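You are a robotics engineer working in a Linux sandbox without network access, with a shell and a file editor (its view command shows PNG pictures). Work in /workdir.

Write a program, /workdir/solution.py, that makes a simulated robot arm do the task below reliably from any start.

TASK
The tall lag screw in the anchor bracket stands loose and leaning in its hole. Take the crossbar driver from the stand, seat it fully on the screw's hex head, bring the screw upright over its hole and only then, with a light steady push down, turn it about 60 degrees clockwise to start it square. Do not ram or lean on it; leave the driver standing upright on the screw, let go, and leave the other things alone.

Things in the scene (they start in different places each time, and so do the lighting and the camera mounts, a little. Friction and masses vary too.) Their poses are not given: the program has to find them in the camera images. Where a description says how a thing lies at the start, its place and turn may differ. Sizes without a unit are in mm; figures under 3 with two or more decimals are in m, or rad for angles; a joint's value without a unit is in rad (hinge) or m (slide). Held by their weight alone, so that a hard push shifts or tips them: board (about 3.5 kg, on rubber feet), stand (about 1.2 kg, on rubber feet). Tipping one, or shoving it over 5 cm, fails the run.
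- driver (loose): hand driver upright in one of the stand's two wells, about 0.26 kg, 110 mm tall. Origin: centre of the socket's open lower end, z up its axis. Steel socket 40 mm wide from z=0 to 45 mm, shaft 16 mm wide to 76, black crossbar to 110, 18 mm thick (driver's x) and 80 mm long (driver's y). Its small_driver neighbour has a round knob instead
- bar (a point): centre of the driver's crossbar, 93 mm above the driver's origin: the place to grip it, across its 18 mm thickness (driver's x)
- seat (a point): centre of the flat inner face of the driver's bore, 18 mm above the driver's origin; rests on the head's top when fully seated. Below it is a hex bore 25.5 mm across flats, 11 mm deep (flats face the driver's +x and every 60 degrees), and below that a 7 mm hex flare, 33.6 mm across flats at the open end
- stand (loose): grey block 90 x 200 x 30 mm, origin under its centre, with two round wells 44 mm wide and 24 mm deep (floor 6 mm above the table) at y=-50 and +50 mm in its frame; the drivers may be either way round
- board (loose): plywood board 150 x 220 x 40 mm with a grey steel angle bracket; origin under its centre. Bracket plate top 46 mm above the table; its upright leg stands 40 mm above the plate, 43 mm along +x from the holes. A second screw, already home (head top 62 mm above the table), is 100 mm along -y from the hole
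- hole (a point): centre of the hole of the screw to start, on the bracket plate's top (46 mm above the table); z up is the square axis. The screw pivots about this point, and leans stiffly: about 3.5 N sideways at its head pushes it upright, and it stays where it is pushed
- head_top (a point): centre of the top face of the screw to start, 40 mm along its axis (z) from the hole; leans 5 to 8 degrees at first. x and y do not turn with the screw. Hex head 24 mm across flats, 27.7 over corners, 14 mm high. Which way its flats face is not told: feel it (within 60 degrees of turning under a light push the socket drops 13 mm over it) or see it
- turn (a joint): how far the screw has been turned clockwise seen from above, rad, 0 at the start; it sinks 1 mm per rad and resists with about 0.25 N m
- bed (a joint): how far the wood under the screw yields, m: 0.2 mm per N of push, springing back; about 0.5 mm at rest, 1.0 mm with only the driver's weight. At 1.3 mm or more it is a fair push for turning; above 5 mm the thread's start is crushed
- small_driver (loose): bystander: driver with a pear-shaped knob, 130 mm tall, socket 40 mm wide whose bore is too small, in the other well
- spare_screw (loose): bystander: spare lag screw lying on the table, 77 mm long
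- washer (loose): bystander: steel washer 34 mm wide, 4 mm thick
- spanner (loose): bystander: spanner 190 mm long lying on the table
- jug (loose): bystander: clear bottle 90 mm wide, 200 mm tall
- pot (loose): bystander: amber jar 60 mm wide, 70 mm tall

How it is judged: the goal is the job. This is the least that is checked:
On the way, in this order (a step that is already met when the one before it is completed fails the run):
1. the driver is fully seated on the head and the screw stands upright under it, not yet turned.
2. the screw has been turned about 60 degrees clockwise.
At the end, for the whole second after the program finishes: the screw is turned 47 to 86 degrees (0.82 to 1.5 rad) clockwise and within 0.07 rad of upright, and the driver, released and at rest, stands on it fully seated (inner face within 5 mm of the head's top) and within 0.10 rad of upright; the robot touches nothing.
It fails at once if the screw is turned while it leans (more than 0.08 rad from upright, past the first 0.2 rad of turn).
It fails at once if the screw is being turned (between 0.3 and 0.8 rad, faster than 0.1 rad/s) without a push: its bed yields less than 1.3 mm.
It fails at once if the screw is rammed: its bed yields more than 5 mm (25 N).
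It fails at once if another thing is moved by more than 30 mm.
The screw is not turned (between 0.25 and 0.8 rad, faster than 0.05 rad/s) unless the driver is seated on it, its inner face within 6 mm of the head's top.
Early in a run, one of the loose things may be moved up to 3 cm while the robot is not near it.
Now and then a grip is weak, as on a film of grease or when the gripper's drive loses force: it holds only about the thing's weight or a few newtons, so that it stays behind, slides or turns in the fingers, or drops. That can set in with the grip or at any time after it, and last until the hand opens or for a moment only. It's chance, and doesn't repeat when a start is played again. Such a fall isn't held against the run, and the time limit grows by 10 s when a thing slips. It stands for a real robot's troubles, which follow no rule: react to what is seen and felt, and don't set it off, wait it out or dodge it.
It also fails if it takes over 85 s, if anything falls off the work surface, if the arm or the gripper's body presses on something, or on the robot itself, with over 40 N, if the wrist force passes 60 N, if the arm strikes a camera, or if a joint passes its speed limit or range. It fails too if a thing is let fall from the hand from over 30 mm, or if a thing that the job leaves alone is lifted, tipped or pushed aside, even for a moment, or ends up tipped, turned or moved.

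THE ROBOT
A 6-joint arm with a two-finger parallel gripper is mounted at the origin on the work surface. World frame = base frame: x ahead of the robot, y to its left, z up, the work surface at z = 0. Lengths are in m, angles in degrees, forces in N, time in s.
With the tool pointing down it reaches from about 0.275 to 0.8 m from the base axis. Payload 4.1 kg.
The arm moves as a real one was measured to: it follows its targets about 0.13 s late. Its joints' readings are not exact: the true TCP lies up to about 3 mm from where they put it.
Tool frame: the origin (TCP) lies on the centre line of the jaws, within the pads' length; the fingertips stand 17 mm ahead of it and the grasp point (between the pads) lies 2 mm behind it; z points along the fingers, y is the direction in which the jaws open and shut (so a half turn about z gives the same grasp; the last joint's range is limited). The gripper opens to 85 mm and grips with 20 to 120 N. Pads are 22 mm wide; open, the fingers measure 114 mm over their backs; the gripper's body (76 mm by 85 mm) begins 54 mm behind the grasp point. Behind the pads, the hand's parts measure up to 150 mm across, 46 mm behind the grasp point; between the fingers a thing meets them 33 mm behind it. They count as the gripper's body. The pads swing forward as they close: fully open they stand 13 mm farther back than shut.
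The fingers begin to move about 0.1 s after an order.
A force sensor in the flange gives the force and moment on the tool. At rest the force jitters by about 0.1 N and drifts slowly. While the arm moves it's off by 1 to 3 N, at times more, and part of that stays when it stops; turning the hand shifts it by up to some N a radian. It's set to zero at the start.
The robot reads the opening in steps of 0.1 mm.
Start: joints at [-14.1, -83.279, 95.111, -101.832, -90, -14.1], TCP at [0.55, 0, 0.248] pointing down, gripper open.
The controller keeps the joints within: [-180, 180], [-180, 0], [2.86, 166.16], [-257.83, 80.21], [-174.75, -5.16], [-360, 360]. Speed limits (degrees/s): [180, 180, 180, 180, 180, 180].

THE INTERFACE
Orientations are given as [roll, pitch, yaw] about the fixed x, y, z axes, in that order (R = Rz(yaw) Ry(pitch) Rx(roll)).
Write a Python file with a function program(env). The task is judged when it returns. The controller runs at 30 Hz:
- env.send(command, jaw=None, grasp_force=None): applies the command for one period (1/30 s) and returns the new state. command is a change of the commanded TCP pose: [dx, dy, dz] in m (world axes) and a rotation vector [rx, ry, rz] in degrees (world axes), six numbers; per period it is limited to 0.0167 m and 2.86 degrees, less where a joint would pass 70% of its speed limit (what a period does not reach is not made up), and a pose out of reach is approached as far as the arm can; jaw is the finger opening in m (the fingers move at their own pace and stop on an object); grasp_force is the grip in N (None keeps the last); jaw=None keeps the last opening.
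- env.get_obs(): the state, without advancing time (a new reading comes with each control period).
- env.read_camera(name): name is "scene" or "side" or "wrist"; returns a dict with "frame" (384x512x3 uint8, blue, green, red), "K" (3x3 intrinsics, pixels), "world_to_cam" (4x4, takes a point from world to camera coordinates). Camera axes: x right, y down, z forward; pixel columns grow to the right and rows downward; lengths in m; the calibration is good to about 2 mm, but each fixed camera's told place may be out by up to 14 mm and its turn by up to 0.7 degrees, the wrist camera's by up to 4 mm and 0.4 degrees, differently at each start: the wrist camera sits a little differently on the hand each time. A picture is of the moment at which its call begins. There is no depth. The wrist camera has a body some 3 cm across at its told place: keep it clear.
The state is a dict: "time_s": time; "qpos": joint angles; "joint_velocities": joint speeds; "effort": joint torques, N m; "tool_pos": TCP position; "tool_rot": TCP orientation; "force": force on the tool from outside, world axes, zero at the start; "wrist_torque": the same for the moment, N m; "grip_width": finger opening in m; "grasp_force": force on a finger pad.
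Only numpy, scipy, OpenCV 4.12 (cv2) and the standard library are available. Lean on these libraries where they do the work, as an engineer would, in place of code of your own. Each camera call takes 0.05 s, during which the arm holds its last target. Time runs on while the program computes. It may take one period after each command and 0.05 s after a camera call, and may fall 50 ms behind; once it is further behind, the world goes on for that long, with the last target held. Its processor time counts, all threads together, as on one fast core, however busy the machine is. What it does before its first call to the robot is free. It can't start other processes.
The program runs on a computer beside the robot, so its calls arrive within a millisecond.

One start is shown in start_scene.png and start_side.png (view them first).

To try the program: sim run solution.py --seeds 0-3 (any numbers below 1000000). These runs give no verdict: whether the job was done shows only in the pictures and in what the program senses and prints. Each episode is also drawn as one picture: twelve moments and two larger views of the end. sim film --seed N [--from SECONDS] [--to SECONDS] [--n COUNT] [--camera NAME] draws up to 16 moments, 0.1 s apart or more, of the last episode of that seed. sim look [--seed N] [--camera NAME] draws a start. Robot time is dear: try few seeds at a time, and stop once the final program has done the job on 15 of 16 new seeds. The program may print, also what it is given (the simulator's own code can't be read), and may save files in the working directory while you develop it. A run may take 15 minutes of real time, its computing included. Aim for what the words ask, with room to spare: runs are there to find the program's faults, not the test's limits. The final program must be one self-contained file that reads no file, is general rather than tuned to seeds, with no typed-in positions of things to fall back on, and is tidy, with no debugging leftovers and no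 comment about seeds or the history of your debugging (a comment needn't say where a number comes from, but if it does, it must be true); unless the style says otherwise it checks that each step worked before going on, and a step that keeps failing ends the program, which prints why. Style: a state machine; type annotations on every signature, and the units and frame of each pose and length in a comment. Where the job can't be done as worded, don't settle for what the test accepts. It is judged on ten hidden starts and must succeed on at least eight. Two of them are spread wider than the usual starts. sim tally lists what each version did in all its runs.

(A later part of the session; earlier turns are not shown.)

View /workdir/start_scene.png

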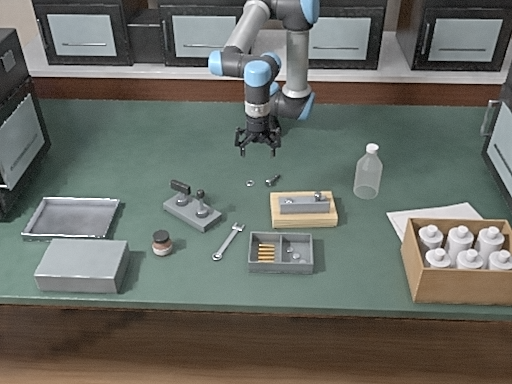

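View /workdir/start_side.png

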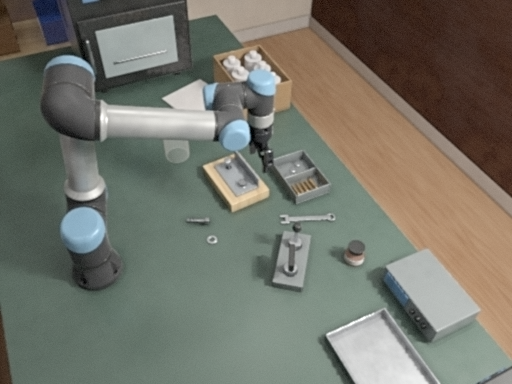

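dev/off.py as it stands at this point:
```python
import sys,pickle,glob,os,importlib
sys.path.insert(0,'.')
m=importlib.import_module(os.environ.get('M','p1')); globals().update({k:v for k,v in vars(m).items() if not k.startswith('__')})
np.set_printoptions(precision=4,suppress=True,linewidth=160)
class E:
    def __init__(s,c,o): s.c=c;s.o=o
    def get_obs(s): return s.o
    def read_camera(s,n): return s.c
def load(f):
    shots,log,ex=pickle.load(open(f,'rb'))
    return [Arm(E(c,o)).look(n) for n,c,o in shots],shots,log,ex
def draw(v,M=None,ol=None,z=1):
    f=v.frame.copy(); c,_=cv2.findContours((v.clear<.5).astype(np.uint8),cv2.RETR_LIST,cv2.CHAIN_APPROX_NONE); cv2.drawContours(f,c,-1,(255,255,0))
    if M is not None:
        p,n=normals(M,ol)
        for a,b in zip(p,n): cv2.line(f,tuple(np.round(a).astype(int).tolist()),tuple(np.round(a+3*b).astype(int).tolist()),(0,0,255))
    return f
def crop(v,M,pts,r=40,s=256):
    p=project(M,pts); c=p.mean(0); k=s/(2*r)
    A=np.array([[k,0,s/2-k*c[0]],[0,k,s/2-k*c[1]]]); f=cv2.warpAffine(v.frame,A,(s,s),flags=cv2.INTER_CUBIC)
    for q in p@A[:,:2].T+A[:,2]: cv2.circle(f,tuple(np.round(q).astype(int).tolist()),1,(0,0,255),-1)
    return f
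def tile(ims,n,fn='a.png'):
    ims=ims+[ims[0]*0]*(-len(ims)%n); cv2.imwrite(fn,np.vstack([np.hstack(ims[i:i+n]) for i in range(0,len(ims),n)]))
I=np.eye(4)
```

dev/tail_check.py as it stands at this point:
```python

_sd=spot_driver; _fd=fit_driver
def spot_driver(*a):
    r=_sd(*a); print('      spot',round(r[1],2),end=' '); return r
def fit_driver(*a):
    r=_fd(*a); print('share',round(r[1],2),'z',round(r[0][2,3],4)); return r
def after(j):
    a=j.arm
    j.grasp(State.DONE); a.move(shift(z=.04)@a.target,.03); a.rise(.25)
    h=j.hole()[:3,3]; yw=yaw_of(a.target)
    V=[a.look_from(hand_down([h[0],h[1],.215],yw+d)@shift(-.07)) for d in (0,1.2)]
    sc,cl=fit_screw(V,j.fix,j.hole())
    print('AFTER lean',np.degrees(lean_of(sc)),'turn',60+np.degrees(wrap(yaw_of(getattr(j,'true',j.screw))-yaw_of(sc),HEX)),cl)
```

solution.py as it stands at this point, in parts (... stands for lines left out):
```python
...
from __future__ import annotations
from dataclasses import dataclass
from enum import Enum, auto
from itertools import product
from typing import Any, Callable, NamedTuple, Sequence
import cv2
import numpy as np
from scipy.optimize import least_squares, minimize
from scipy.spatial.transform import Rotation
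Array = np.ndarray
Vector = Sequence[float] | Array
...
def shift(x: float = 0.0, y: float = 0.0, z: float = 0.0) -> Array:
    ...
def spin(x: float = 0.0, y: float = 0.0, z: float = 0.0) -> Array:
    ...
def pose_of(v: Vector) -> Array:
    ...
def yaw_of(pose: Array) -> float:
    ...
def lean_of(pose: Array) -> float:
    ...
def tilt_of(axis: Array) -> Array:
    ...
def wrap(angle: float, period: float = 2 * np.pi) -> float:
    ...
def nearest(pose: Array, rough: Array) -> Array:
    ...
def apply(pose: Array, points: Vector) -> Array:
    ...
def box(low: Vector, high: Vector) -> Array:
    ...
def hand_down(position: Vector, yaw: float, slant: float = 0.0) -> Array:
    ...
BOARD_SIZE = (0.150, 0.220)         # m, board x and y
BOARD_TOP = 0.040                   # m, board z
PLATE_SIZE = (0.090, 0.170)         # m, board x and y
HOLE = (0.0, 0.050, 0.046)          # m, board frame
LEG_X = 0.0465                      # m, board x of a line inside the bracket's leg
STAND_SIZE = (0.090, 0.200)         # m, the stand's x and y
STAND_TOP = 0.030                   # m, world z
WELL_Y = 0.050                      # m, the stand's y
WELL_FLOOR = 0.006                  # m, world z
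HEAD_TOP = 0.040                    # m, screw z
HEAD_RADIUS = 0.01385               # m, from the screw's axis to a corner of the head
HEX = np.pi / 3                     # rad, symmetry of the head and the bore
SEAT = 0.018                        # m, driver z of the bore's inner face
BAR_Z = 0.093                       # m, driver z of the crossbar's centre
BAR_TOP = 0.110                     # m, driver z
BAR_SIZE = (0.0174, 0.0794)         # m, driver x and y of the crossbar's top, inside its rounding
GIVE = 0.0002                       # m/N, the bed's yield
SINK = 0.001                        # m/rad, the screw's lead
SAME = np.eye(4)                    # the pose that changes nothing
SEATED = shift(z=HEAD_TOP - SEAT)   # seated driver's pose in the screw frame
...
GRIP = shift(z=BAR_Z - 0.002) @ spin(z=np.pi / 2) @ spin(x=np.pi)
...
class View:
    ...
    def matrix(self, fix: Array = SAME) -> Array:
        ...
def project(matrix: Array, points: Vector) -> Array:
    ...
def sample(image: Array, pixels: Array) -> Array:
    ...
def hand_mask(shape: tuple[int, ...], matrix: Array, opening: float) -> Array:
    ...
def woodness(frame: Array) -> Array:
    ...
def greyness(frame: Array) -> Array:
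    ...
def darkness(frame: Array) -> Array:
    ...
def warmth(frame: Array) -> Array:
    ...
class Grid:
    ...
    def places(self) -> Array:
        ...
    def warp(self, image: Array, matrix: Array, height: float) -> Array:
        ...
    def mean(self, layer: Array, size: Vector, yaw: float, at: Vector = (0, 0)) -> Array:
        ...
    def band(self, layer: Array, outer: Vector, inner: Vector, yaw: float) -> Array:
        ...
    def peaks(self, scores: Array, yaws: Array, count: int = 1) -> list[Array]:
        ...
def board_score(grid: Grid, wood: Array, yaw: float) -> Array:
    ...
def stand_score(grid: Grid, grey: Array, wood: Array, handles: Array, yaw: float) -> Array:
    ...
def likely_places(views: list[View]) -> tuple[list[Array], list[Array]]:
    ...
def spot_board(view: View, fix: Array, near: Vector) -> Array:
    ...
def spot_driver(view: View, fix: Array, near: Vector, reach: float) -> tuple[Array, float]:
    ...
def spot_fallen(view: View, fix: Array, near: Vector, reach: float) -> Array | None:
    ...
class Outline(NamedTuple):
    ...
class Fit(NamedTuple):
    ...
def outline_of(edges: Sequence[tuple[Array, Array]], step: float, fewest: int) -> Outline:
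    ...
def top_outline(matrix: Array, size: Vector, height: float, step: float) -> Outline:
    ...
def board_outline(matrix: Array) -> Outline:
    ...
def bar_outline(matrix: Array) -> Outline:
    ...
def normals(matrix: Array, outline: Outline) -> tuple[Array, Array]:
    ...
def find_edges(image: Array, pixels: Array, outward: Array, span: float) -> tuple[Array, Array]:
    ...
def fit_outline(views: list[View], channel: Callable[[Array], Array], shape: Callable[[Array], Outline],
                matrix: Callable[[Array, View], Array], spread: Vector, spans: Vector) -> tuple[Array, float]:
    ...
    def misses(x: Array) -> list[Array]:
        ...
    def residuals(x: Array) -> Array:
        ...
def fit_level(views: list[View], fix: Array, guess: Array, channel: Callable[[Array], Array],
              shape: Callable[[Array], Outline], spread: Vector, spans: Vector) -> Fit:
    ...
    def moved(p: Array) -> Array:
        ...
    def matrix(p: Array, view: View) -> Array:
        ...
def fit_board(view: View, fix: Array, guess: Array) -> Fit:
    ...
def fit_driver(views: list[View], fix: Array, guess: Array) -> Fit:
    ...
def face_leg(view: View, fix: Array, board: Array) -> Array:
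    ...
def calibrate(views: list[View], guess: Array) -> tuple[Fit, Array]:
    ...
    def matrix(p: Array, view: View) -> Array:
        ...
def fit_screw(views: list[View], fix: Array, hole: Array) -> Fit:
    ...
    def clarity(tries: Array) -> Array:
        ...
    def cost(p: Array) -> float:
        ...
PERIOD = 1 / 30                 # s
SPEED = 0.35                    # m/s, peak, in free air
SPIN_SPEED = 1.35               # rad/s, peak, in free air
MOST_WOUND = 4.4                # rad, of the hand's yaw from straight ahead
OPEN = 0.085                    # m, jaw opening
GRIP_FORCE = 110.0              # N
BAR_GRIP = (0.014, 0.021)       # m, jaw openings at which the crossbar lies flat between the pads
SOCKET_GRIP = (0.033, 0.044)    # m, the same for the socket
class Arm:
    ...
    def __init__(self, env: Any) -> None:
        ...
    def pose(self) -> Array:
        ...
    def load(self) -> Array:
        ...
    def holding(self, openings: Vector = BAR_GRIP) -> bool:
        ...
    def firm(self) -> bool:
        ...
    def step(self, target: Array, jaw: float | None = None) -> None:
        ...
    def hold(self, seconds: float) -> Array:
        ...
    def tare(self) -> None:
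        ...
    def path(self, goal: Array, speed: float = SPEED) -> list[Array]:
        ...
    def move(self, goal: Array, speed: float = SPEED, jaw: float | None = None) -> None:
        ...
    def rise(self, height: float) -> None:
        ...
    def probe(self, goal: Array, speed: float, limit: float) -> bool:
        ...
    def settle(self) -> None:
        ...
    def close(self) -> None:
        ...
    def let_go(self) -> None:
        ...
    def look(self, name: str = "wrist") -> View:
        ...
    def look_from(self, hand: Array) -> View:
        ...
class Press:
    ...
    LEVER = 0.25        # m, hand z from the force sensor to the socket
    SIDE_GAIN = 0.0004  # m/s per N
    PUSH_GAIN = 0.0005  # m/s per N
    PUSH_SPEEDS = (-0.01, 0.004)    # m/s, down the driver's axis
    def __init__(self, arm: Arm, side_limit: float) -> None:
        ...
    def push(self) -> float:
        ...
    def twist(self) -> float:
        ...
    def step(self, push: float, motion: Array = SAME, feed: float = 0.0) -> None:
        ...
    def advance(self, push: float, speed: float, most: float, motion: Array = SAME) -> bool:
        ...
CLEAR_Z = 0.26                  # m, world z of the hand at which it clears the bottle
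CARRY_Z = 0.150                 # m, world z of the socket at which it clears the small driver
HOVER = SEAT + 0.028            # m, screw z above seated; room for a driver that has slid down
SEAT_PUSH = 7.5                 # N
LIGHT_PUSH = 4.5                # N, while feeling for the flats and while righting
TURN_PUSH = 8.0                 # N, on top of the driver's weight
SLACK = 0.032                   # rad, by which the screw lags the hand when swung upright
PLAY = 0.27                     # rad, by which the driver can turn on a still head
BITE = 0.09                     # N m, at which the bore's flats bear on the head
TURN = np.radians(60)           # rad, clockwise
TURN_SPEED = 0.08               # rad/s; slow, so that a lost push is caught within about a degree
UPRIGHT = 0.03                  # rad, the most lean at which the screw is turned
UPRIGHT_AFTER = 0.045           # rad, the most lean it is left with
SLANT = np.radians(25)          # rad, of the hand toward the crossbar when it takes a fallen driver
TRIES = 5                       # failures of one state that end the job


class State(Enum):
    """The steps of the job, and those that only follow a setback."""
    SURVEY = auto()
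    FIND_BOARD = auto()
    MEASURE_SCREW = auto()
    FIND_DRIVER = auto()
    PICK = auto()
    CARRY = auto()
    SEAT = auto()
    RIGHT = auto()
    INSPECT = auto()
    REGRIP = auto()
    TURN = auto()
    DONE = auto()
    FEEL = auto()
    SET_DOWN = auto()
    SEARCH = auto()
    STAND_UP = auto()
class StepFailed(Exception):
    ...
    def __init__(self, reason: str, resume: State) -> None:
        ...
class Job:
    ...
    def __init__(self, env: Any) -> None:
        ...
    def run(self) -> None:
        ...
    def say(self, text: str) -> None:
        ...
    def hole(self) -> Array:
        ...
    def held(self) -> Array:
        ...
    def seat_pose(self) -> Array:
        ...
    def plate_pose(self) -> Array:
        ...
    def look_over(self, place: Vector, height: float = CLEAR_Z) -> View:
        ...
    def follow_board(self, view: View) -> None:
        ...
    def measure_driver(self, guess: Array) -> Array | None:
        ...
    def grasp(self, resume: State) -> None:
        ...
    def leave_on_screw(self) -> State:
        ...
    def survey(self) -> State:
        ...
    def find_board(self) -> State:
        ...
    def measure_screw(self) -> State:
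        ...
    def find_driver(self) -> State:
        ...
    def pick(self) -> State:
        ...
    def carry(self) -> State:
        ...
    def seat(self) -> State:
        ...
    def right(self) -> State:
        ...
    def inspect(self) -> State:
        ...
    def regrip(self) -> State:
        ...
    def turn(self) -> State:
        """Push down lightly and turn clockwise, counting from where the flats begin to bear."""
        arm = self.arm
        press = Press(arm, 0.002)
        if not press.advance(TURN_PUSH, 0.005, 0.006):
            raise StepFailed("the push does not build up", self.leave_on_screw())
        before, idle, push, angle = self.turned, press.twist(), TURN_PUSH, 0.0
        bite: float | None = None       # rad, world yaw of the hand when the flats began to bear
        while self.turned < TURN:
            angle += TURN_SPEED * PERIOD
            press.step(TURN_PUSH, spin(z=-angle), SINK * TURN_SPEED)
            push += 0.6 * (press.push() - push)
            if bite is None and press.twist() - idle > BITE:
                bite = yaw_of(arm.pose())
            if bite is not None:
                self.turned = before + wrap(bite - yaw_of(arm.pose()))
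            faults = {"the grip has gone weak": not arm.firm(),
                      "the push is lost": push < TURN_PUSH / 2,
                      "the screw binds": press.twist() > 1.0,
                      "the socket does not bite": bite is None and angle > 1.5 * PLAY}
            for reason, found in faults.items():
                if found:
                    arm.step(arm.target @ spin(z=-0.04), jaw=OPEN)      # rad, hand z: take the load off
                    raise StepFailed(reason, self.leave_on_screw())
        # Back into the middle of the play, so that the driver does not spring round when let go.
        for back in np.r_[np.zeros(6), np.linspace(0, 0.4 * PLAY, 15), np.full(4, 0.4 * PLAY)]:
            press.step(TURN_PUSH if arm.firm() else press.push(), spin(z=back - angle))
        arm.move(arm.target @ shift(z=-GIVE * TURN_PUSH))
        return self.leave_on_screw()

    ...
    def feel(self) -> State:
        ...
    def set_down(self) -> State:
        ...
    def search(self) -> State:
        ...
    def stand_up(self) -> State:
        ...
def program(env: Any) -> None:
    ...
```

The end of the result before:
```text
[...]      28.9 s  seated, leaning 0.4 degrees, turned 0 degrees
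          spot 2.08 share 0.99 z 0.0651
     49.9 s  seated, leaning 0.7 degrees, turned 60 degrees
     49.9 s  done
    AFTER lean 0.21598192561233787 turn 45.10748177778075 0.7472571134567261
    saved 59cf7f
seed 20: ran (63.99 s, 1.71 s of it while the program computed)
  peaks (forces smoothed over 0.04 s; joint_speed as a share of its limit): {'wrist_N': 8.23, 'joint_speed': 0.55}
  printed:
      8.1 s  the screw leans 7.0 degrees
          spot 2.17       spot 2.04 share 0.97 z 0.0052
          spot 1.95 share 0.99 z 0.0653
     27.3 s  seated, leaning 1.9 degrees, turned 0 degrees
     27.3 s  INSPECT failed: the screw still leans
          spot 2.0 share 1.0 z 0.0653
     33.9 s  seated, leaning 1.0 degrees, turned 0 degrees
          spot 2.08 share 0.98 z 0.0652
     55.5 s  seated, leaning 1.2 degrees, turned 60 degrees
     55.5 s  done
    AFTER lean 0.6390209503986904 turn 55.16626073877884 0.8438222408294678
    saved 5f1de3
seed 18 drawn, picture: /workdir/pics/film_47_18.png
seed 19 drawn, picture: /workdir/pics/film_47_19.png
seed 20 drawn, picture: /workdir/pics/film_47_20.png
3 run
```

```bash
cd /workdir; cat > dev/o10.py <<'E'
from off import *
ims=[]
for f in ('59cf7f','ce7a59','5f1de3'):
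    V,shots,log,ex=load(f'data/r_{f}.pkl');fix=ex['fix'];hole=ex['board']@shift(*HOLE)
    an=HEX*(np.arange(6)+.5);C=np.c_[HEAD_RADIUS*np.cos(an),HEAD_RADIUS*np.sin(an),[.04]*6]
    for vs in (V[4:7],V[-2:]):
        sc,cl=fit_screw(vs,fix,hole);print(f,np.degrees(yaw_of(sc)).round(1),[np.degrees(yaw_of(fit_screw([v],fix,hole)[0])).round(1) for v in vs],'hand yaw at flats',np.degrees(wrap(yaw_of(hole@sc)-np.pi/2,HEX)).round(1))
        ims+=[crop(v,v.matrix(fix)@hole,apply(sc,C),30,300) for v in vs]
    if f=='59cf7f':
        for o in log[::6]:
            if 19<o['time_s']<35 or 44<o['time_s']<48: print(round(o['time_s'],1),(o['tool_pos'][2]*1000).round(1),o['tool_rot'].round(1),o['force'].round(1)[2],o['wrist_torque'].round(2),round(o['grip_width']*1000,1))
tile(ims,5)
E
M=solution python3 dev/o10.py
```

View /workdir/a.png

```text
59cf7f 21.9 [np.float64(22.0), np.float64(20.5), np.float64(22.7)] hand yaw at flats -15.8
59cf7f 36.7 [np.float64(37.1), np.float64(34.4)] hand yaw at flats -0.9
19.1 241.0 [-180.     0.    47.3] -4.1 [-0.   -0.02 -0.01] 16.9
19.3 241.1 [-180.     0.    46.4] -3.5 [ 0.04 -0.02  0.  ] 16.9
19.5 241.1 [-180.     0.    45.5] -1.1 [ 0.08 -0.03 -0.01] 16.9
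19.7 241.0 [-180.     0.    44.8] -4.4 [ 0.1  -0.04 -0.01] 16.9
19.9 240.8 [-180.     0.    44.3] -2.0 [ 0.12 -0.03  0.  ] 16.9
20.1 240.7 [-180.    0.   44.] -3.1 [ 0.13 -0.04 -0.01] 16.9
20.3 228.8 [178.4  -1.2  44. ] -2.4 [ 0.02 -0.01 -0.01] 16.9
20.5 206.3 [175.7  -3.2  44.2] -4.0 [ 0.04  0.3  -0.  ] 16.9
20.7 204.1 [175.3  -3.5  44.2] -3.1 [ 0.03  0.22 -0.01] 16.9
20.9 204.0 [175.3  -3.5  44.2] -2.5 [ 0.04  0.23 -0.  ] 16.9
21.1 202.7 [175.3  -3.5  44.2] -2.1 [ 0.04  0.23 -0.  ] 16.9
21.3 199.8 [175.3  -3.5  44.2] -3.1 [ 0.04  0.21 -0.01] 16.9
21.5 196.8 [175.3  -3.5  44.2] -2.5 [ 0.04  0.23 -0.  ] 16.9
21.7 193.8 [175.3  -3.5  44.2] -3.2 [ 0.05  0.21 -0.  ] 16.9
21.9 190.9 [175.3  -3.5  44.2] -2.6 [ 0.04  0.22 -0.  ] 16.9
22.1 187.9 [175.3  -3.5  44.2] -3.3 [ 0.04  0.23 -0.01] 16.9
22.3 184.9 [175.3  -3.5  44.2] -2.6 [ 0.03  0.21 -0.01] 16.9
22.5 181.9 [175.3  -3.5  44.2] -3.0 [ 0.05  0.22 -0.01] 16.9
22.7 178.9 [175.3  -3.5  44.2] -2.5 [ 0.03  0.22 -0.01] 16.9
22.9 175.9 [175.3  -3.5  44.2] -2.8 [ 0.04  0.21 -0.02] 16.9
23.1 172.9 [175.3  -3.5  44.2] -2.0 [ 0.03  0.23 -0.  ] 16.9
23.3 170.0 [175.3  -3.5  44.2] -2.3 [ 0.04  0.21 -0.01] 16.9
23.5 167.0 [175.3  -3.5  44.2] -2.8 [ 0.03  0.23 -0.02] 16.9
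23.7 164.0 [175.3  -3.5  44.2] -2.8 [ 0.04  0.22 -0.01] 16.9
23.9 161.0 [175.3  -3.5  44.2] -2.7 [ 0.04  0.22 -0.  ] 16.9
24.1 158.0 [175.3  -3.5  44.2] -3.2 [ 0.05  0.22 -0.  ] 16.9
24.3 155.4 [175.3  -3.5  44.2] 4.3 [-0.15  0.79 -0.04] 16.9
24.5 154.9 [175.3  -3.6  44.2] 6.2 [-0.21  0.95 -0.04] 16.9
24.7 155.1 [175.4  -3.5  44.2] 4.8 [-0.15  0.83 -0.02] 16.9
24.9 155.6 [175.9  -3.1  44.2] 4.9 [-0.08  0.61 -0.03] 16.9
25.1 156.0 [177.   -2.3  44.2] 3.3 [ 0.05  0.73 -0.02] 16.9
25.3 156.3 [178.4  -1.2  44.1] 2.1 [ 0.1   0.71 -0.01] 16.9
25.5 156.4 [179.8  -0.1  44.1] 2.3 [ 0.12  0.68 -0.01] 16.9
25.7 156.4 [-179.1    0.7   44.1] 2.2 [0.13 0.65 0.01] 16.9
25.9 156.4 [-178.6    1.1   44.1] 2.5 [0.14 0.66 0.  ] 16.9
26.1 156.5 [-178.5    1.1   44.1] 2.2 [0.15 0.61 0.01] 16.9
26.3 156.5 [-179.1    0.7   44.1] 1.9 [0.07 0.43 0.01] 16.9
26.5 156.6 [-179.9    0.1   44.1] 1.5 [-0.08 -0.05  0.  ] 16.9
26.7 156.4 [-180.     0.    44.1] 0.1 [-0.   -0.   -0.01] 30.0
26.9 156.4 [-180.     0.    44.1] -0.1 [ 0.01 -0.01 -0.01] 59.8
27.1 159.6 [-179.9    0.1   44.1] -2.3 [ 0.   -0.02 -0.01] 84.8
27.3 186.8 [-180.     0.1   44.1] -0.7 [ 0.   -0.02 -0.02] 85.0
27.5 213.1 [-180.    -0.    44.1] -1.0 [ 0.05 -0.08 -0.03] 85.0
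27.7 218.5 [-180.     0.    44.1] -0.3 [ 0.04 -0.08 -0.02] 85.0
27.9 222.8 [180.   -0.   44.1] 0.8 [-0.11  0.14 -0.03] 85.0
28.1 223.2 [180.   -0.   44.1] -0.8 [-0.01 -0.01 -0.02] 85.0
28.4 223.2 [180.    0.   44.1] -0.7 [-0.13  0.13  0.  ] 85.0
28.6 223.4 [180.   -0.   44.1] 0.3 [ 0.08 -0.09 -0.01] 85.0
28.8 223.0 [-180.     0.    44.1] -1.0 [ 0.05 -0.06 -0.01] 85.0
29.1 223.0 [180.   -0.   44.1] -0.6 [ 0.  0. -0.] 85.0
29.3 206.8 [179.8   0.   44.2] -1.9 [-0.01 -0.02 -0.02] 63.5
29.5 196.6 [179.7   0.1  44.2] -0.4 [-0.   -0.   -0.02] 50.0
29.7 194.6 [179.7   0.   44.2] 1.2 [ 0.01  0.01 -0.01] 50.0
29.9 184.7 [179.7   0.   44.2] -0.8 [ 0.02 -0.01 -0.01] 50.0
30.1 169.8 [179.7   0.   44.2] -0.0 [ 0.01 -0.    0.  ] 50.0
30.3 158.8 [179.7   0.1  44.2] -0.4 [ 0.01 -0.   -0.01] 50.0
30.5 156.3 [179.7   0.   44.2] -0.5 [ 0.01 -0.01 -0.  ] 50.0
30.7 156.2 [179.7   0.   44.2] -0.2 [ 0.01  0.   -0.01] 50.0
30.9 156.2 [179.7   0.   44.2] -0.3 [ 0.02  0.   -0.01] 21.8
31.1 156.2 [179.7   0.   44.2] 0.5 [-0.08 -0.01  0.  ] 16.9
31.3 155.6 [179.7   0.   44.2] 3.1 [-0.12  0.19 -0.01] 16.9
31.5 155.1 [179.7  -0.   44.2] 5.5 [-0.14  0.34 -0.01] 16.9
31.7 154.9 [179.7  -0.   44.2] 6.7 [-0.14  0.34 -0.01] 16.9
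31.9 154.8 [179.6  -0.   44.2] 7.0 [-0.1   0.27 -0.02] 16.9
32.1 154.7 [179.6  -0.   44.2] 6.7 [-0.09  0.21 -0.01] 16.9
32.3 154.6 [179.6  -0.1  43.5] 7.9 [-0.07  0.15  0.02] 16.9
32.5 154.6 [179.6  -0.1  42.6] 7.5 [-0.06  0.17  0.02] 16.9
32.7 154.6 [179.6  -0.1  41.7] 7.5 [-0.04  0.23  0.01] 16.9
32.9 154.5 [179.6  -0.1  40.8] 8.0 [-0.    0.25  0.02] 16.9
33.1 154.5 [179.7  -0.1  39.9] 8.3 [0.03 0.29 0.03] 16.9
33.3 154.5 [179.7  -0.1  39. ] 7.3 [0.07 0.26 0.05] 16.9
33.5 154.5 [179.7  -0.1  38.1] 8.2 [0.04 0.2  0.1 ] 16.9
33.7 154.5 [179.7  -0.1  37.2] 7.4 [0.03 0.12 0.17] 16.9
33.9 154.5 [179.7  -0.1  36.2] 7.8 [0.02 0.07 0.23] 16.9
34.1 154.5 [179.7  -0.1  35.3] 7.8 [0.01 0.04 0.25] 16.9
34.3 154.5 [179.7  -0.1  34.4] 8.3 [0.01 0.04 0.25] 16.9
34.5 154.5 [179.7  -0.1  33.5] 8.5 [0.01 0.04 0.26] 16.9
34.7 154.5 [179.7  -0.1  32.6] 7.4 [0.02 0.   0.27] 16.9
34.9 154.5 [179.7  -0.1  31.7] 7.3 [0.01 0.01 0.27] 16.9
44.1 154.3 [179.8  -0.3 -10.5] 8.0 [ 0.02 -0.    0.4 ] 16.9
44.3 154.3 [179.9  -0.3 -11.4] 8.4 [0.02 0.   0.41] 16.9
44.5 154.4 [179.9  -0.3 -12.3] 8.1 [ 0.02 -0.01  0.4 ] 16.9
44.7 154.4 [179.9  -0.3 -13.3] 8.1 [ 0.02 -0.02  0.42] 16.9
44.9 154.4 [179.9  -0.3 -14.2] 8.5 [ 0.04 -0.02  0.39] 16.9
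45.1 154.4 [179.9  -0.3 -15.1] 7.4 [ 0.01 -0.03  0.42] 16.9
45.3 154.4 [179.9  -0.3 -16. ] 7.8 [ 0.02 -0.01  0.4 ] 16.9
45.5 154.4 [179.9  -0.4 -16.9] 7.7 [ 0.01 -0.02  0.42] 16.9
45.7 154.3 [179.9  -0.4 -17.8] 7.7 [ 0.01 -0.    0.43] 16.9
45.9 154.3 [179.9  -0.4 -18.8] 8.4 [0.02 0.01 0.42] 16.9
46.1 154.3 [179.9  -0.4 -19.7] 7.8 [ 0.01 -0.    0.43] 16.9
46.3 154.3 [179.9  -0.4 -20.6] 8.5 [ 0.01 -0.    0.44] 16.9
46.5 154.3 [179.9  -0.4 -21.5] 7.7 [ 0.01 -0.01  0.42] 16.9
46.7 154.3 [179.9  -0.4 -21.9] 8.3 [-0.    0.01  0.42] 16.9
46.9 154.3 [179.9  -0.4 -20.7] 7.0 [0.03 0.01 0.23] 16.9
47.1 154.3 [179.9  -0.4 -18.1] 7.4 [0.03 0.05 0.03] 16.9
47.3 154.2 [179.9  -0.3 -16. ] 8.1 [ 0.02  0.06 -0.  ] 16.9
47.5 155.0 [179.9  -0.3 -15.7] 4.8 [ 0.14 -0.15 -0.  ] 16.9
47.7 155.1 [179.8  -0.3 -15.7] -0.6 [-0.    0.01 -0.02] 35.1
47.9 155.1 [179.8  -0.3 -15.7] -0.4 [-0.01  0.   -0.02] 64.7
ce7a59 10.0 [np.float64(4.5), np.float64(7.8), np.float64(9.5)] hand yaw at flats 25.6
ce7a59 15.4 [np.float64(15.7), np.float64(10.6)] hand yaw at flats -29.0
5f1de3 35.2 [np.float64(39.1), np.float64(34.2), np.float64(36.8)] hand yaw at flats -4.0
5f1de3 40.0 [np.float64(40.0), np.float64(41.8)] hand yaw at flats 0.8
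```

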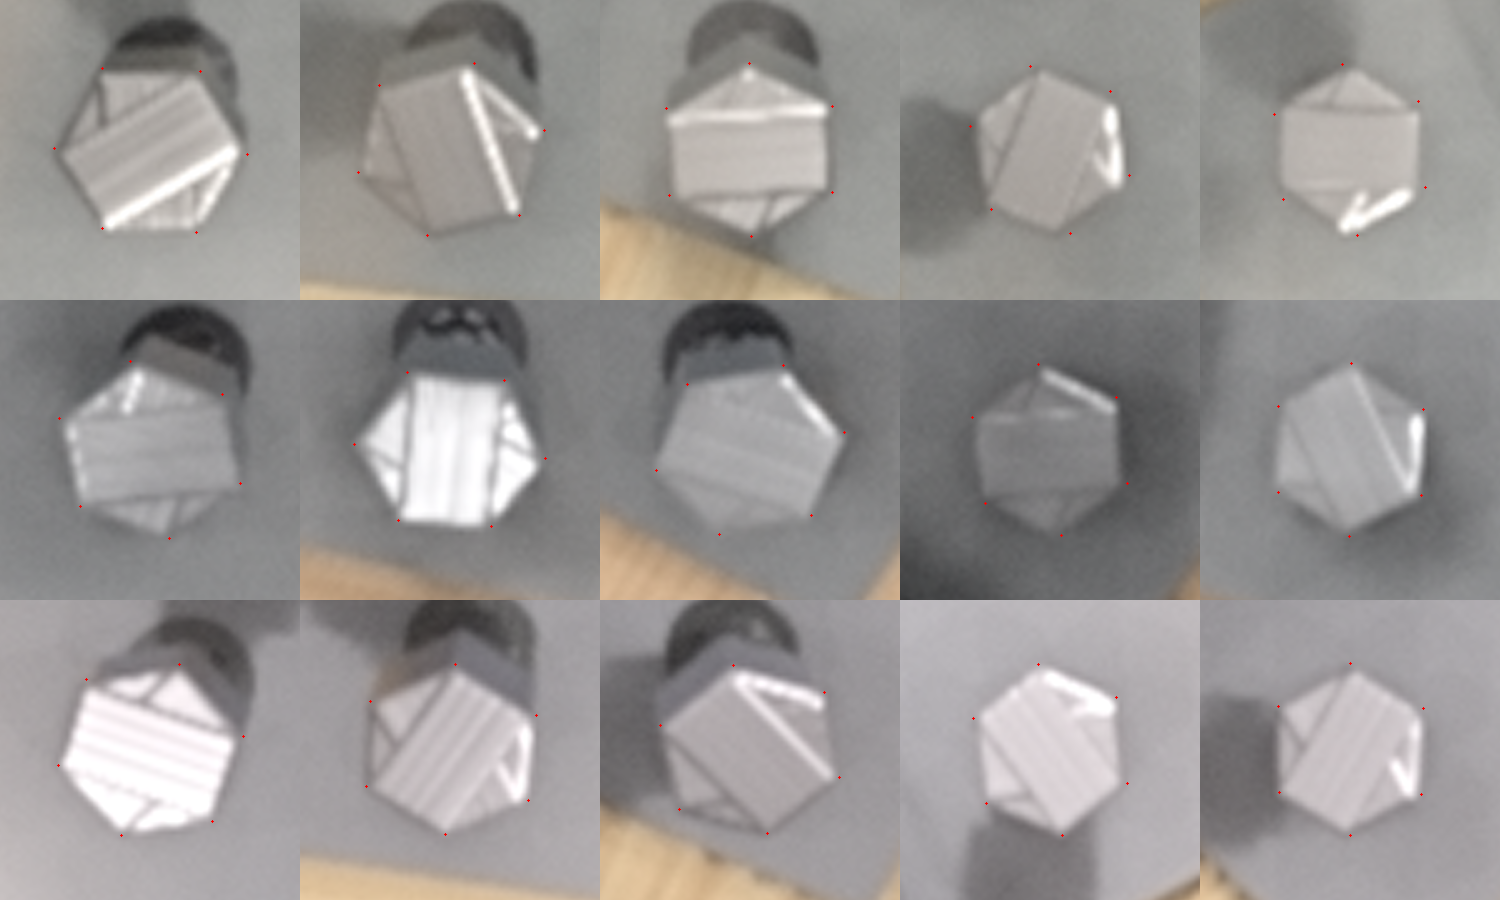

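```bash
cd /workdir; cat > dev/o11.py <<'E'
from off import *
D=[]
for f in sorted(glob.glob('data/[rfd]_*')):
    V,shots,log,ex=load(f);fix=ex['fix'];hole=ex['board']@shift(*HOLE)
    vs=[v for v,s in zip(V,shots) if abs(s[2]['tool_pos'][2]-.16)<.0008 and s[2]['time_s']<10]
    D.append((f,vs,V[-2:] if abs(shots[-1][2]['tool_pos'][2]-.215)<.001 else None,fix,hole))
for R in (.01385,.0135,.0132,.0129,.0126):
    m.HEAD_RADIUS=R; cl=[];sp=[];tn=[];le=[];ys=[]
    for f,vs,af,fix,hole in D:
        sc,c=fit_screw(vs,fix,hole);cl.append(c);le.append(np.degrees(lean_of(sc)));ys.append(np.degrees(yaw_of(sc))%60)
        sp+=[np.degrees(wrap(yaw_of(fit_screw([v],fix,hole)[0])-yaw_of(sc),HEX)) for v in vs]
        if af: tn.append((f[5:],round(60+float(np.degrees(wrap(yaw_of(sc)-yaw_of(fit_screw(af,fix,hole)[0]),HEX))),1)))
    print(R,np.mean(cl).round(3),np.min(cl).round(3),np.std(sp).round(2),tn);print('   ',np.round(le,1),'\n   ',np.round(ys,1))
E
M=solution python3 dev/o11.py
```

```text
0.01385 0.848 0.717 4.42 [('f_40fc96.pkl', 50.0), ('r_59cf7f.pkl', 45.1), ('r_5f1de3.pkl', 55.2), ('r_ce7a59.pkl', 54.6)]
    [5.6 5.7 6.6 7.4 6.6 6.9 6.8 6.4 5.7 5.3 5.9 7.  5.7 6.  6.1 7.3] 
    [14.1 58.7 45.4 40.9 21.7 43.8 14.7 42.2 34.6 25.  21.9 35.2  4.  59.7 10.  45.5]
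0.0135 0.863 0.73 4.51 [('f_40fc96.pkl', 52.2), ('r_59cf7f.pkl', 51.9), ('r_5f1de3.pkl', 55.0), ('r_ce7a59.pkl', 52.4)]
    [5.6 5.9 6.3 7.7 7.2 6.9 6.6 7.1 5.4 5.5 5.6 6.8 5.7 5.9 6.1 7.3] 
    [12.4 59.5 45.  40.8 21.4 42.3 11.8 41.8 30.8 25.2 24.  35.   4.4 58.2  6.9 45.7]
0.0132 0.863 0.723 2.96 [('f_40fc96.pkl', 54.0), ('r_59cf7f.pkl', 51.7), ('r_5f1de3.pkl', 54.2), ('r_ce7a59.pkl', 52.7)]
    [5.4 6.3 5.9 8.  7.3 6.9 6.8 7.4 5.7 5.6 5.1 6.5 5.7 5.8 6.  7. ] 
    [ 6.6  0.2 44.4 41.4 23.  39.7 12.9 42.5 31.2 26.4 21.9 32.8  0.2 56.1  7.4 43.8]
0.0129 0.851 0.704 2.53 [('f_40fc96.pkl', 53.8), ('r_59cf7f.pkl', 52.0), ('r_5f1de3.pkl', 55.6), ('r_ce7a59.pkl', 52.8)]
    [5.6 5.8 6.  8.3 7.3 6.9 7.  6.3 6.  6.1 5.2 6.6 5.8 5.6 6.  7.2] 
    [ 8.6 57.2 44.  41.1 24.4 38.7 12.7 41.6 31.4 24.8 21.3 33.4  0.2 54.2  7.  43.7]
0.0126 0.829 0.691 3.16 [('f_40fc96.pkl', 56.6), ('r_59cf7f.pkl', 55.6), ('r_5f1de3.pkl', 55.4), ('r_ce7a59.pkl', 53.6)]
    [5.7 5.5 6.2 7.2 6.7 7.  7.1 6.5 5.5 5.6 5.2 6.7 5.9 5.8 5.9 7.3] 
    [ 8.  58.7 44.2 35.9 22.6 38.6 13.2 39.6 31.3 25.6 22.4 33.8 60.  54.2  6.8 43.2]
```

```bash
cd /workdir; python3 - <<'E'
s=open('solution.py').read()
def rep(a,b):
    global s
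    assert s.count(a)==1,a
    s=s.replace(a,b)
rep("HEAD_RADIUS = 0.01385               # m, from the screw's axis to a corner of the head","HEAD_RADIUS = 0.0130                # m, from the screw's axis to a corner of the top, inside its rounding")
rep("TURN = np.radians(60)           # rad, clockwise","WIND_UP = np.radians(5)         # rad, that the hand turns past that point more than the screw does\nTURN = np.radians(62)           # rad, clockwise")
rep("self.turned = before + wrap(bite - yaw_of(arm.pose()))","self.turned = before + max(0.0, wrap(bite - yaw_of(arm.pose())) - WIND_UP)")
rep("UPRIGHT = 0.03   ","UPRIGHT = 0.035  ")
rep("UPRIGHT_AFTER = 0.045 ","UPRIGHT_AFTER = 0.048 ")
open('solution.py','w').write(s)
E
sed -i 's/hand_down(\[h\[0\],h\[1\],.215\],yw+d)@shift(-.07)) for d in (0,1.2)/hand_down([h[0],h[1],.215],yw+d)@shift(-.02)) for d in (0,.7,1.4)/' dev/tail_check.py
cat > dev/tail_weak.py <<'E'

class W(Rec):
    weak=False; when=None
    def send(s,c,jaw=None,grasp_force=None):
        if jaw is not None and jaw>.03: s.weak=False
        if s.when and s.when(): s.weak=True; s.when=None
        return super().send(c,jaw,20 if s.weak else grasp_force)
class J(Job):
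    n=0
    def measure_screw(s):
        r=super().measure_screw(); s.true=s.screw; s.mode=int(s.arm.env.h,16)%2 if MODE is None else MODE
        if s.mode: s.screw=s.screw@spin(z=np.radians(27))
        return r
    def carry(s):
        s.n+=1; t=s.arm.state['time_s']
        if s.n==1 and not s.mode: s.arm.env.when=lambda:s.arm.state['time_s']>t+.6
        if s.n==1 and s.mode: s.board=shift(.02,-.02)@s.board
        return super().carry()
    def seat(s):
        if s.mode: s.arm.env.weak=True
        return super().seat()
    def turn(s):
        if s.turned==0: s.arm.env.when=lambda:s.turned>.5
        return super().turn()
def program(env):
    env=W(env); j=J(env)
    try: j.run(); after(j)
    finally: env.save('w',dict(fix=j.fix,board=j.board,screw=j.screw,driver=j.driver))
E
for k in 0 1; do (cat solution.py dev/rec.py dev/tail_check.py; echo "MODE=$k"; cat dev/tail_weak.py) > dev/run_weak$k.py; done; cat solution.py dev/rec.py dev/tail_check.py dev/tail_after.py > dev/run_after.py
sim run dev/run_weak0.py --seeds 21; sim run dev/run_weak1.py --seeds 22; sim run dev/run_after.py --seeds 14,23
```

```text
seed 21: ran (59.44 s, 1.57 s of it while the program computed)
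  peaks (forces smoothed over 0.04 s; joint_speed as a share of its limit): {'wrist_N': 8.71, 'joint_speed': 0.63}
  printed:
      8.1 s  the screw leans 5.0 degrees
          spot 2.26       spot 2.18 share 0.97 z 0.0046
          spot 2.18 share 0.98 z 0.0657
     27.1 s  seated, leaning 1.8 degrees, turned 0 degrees
          spot 2.08 share 0.98 z 0.066
     50.4 s  seated, leaning 1.9 degrees, turned 62 degrees
     50.4 s  done
    AFTER lean 1.957305977410029 turn 60.58001991593151 0.8086424469947815
    saved 19fea8
seed 21 drawn, picture: /workdir/pics/film_48_21.png
1 run
seed 22: ran (71.87 s, 1.6 s of it while the program computed)
  peaks (forces smoothed over 0.04 s; joint_speed as a share of its limit): {'wrist_N': 8.31, 'joint_speed': 0.51}
  printed:
      8.4 s  the screw leans 6.0 degrees
          spot 2.38       spot 2.14 share 0.91 z 0.0035
     24.1 s  SEAT failed: the socket stops short
          spot 2.28 share 0.89 z 0.0632
     32.4 s  seated, leaning 2.5 degrees, turned 0 degrees
     32.4 s  INSPECT failed: the screw still leans
          spot 2.21 share 0.91 z 0.0635
     39.0 s  seated, leaning 1.3 degrees, turned 0 degrees
          spot 2.06 share 0.97 z 0.0641
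     62.8 s  seated, leaning 1.1 degrees, turned 62 degrees
     62.8 s  done
    AFTER lean 0.3470901765171557 turn 62.104341029946376 0.8987042903900146
    saved 2bc619
seed 22 drawn, picture: /workdir/pics/film_49_22.png
1 run
seed 14: ran (59.82 s, 1.38 s of it while the program computed)
  peaks (forces smoothed over 0.04 s; joint_speed as a share of its limit): {'wrist_N': 9.02, 'joint_speed': 0.55}
  printed:
      8.5 s  the screw leans 4.5 degrees
          spot 2.19       spot 2.11 share 0.91 z 0.0048
          spot 2.07 share 0.8 z 0.0634
     28.4 s  seated, leaning 0.9 degrees, turned 0 degrees
          spot 2.14 share 0.99 z 0.0659
     50.8 s  seated, leaning 0.7 degrees, turned 62 degrees
     50.8 s  done
    AFTER lean 7.449013204400574 turn 44.140611703099054 0.4117739200592041
    saved 824fa2
seed 23: ran (58.2 s, 1.4 s of it while the program computed)
  peaks (forces smoothed over 0.04 s; joint_speed as a share of its limit): {'wrist_N': 8.73, 'joint_speed': 0.59}
  printed:
      8.3 s  the screw leans 5.4 degrees
          spot 2.35       spot 1.99 share 0.94 z 0.0049
          spot 2.17 share 0.85 z 0.0654
     27.0 s  seated, leaning 1.4 degrees, turned 0 degrees
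          spot 2.13 share 0.98 z 0.0654
     49.2 s  seated, leaning 1.2 degrees, turned 62 degrees
     49.2 s  done
    AFTER lean 1.4860627682457221 turn 40.47044329180085 0.8565330505371094
    saved fc7082
seed 14 drawn, picture: /workdir/pics/film_51_14.png
seed 23 drawn, picture: /workdir/pics/film_51_23.png
2 run
```

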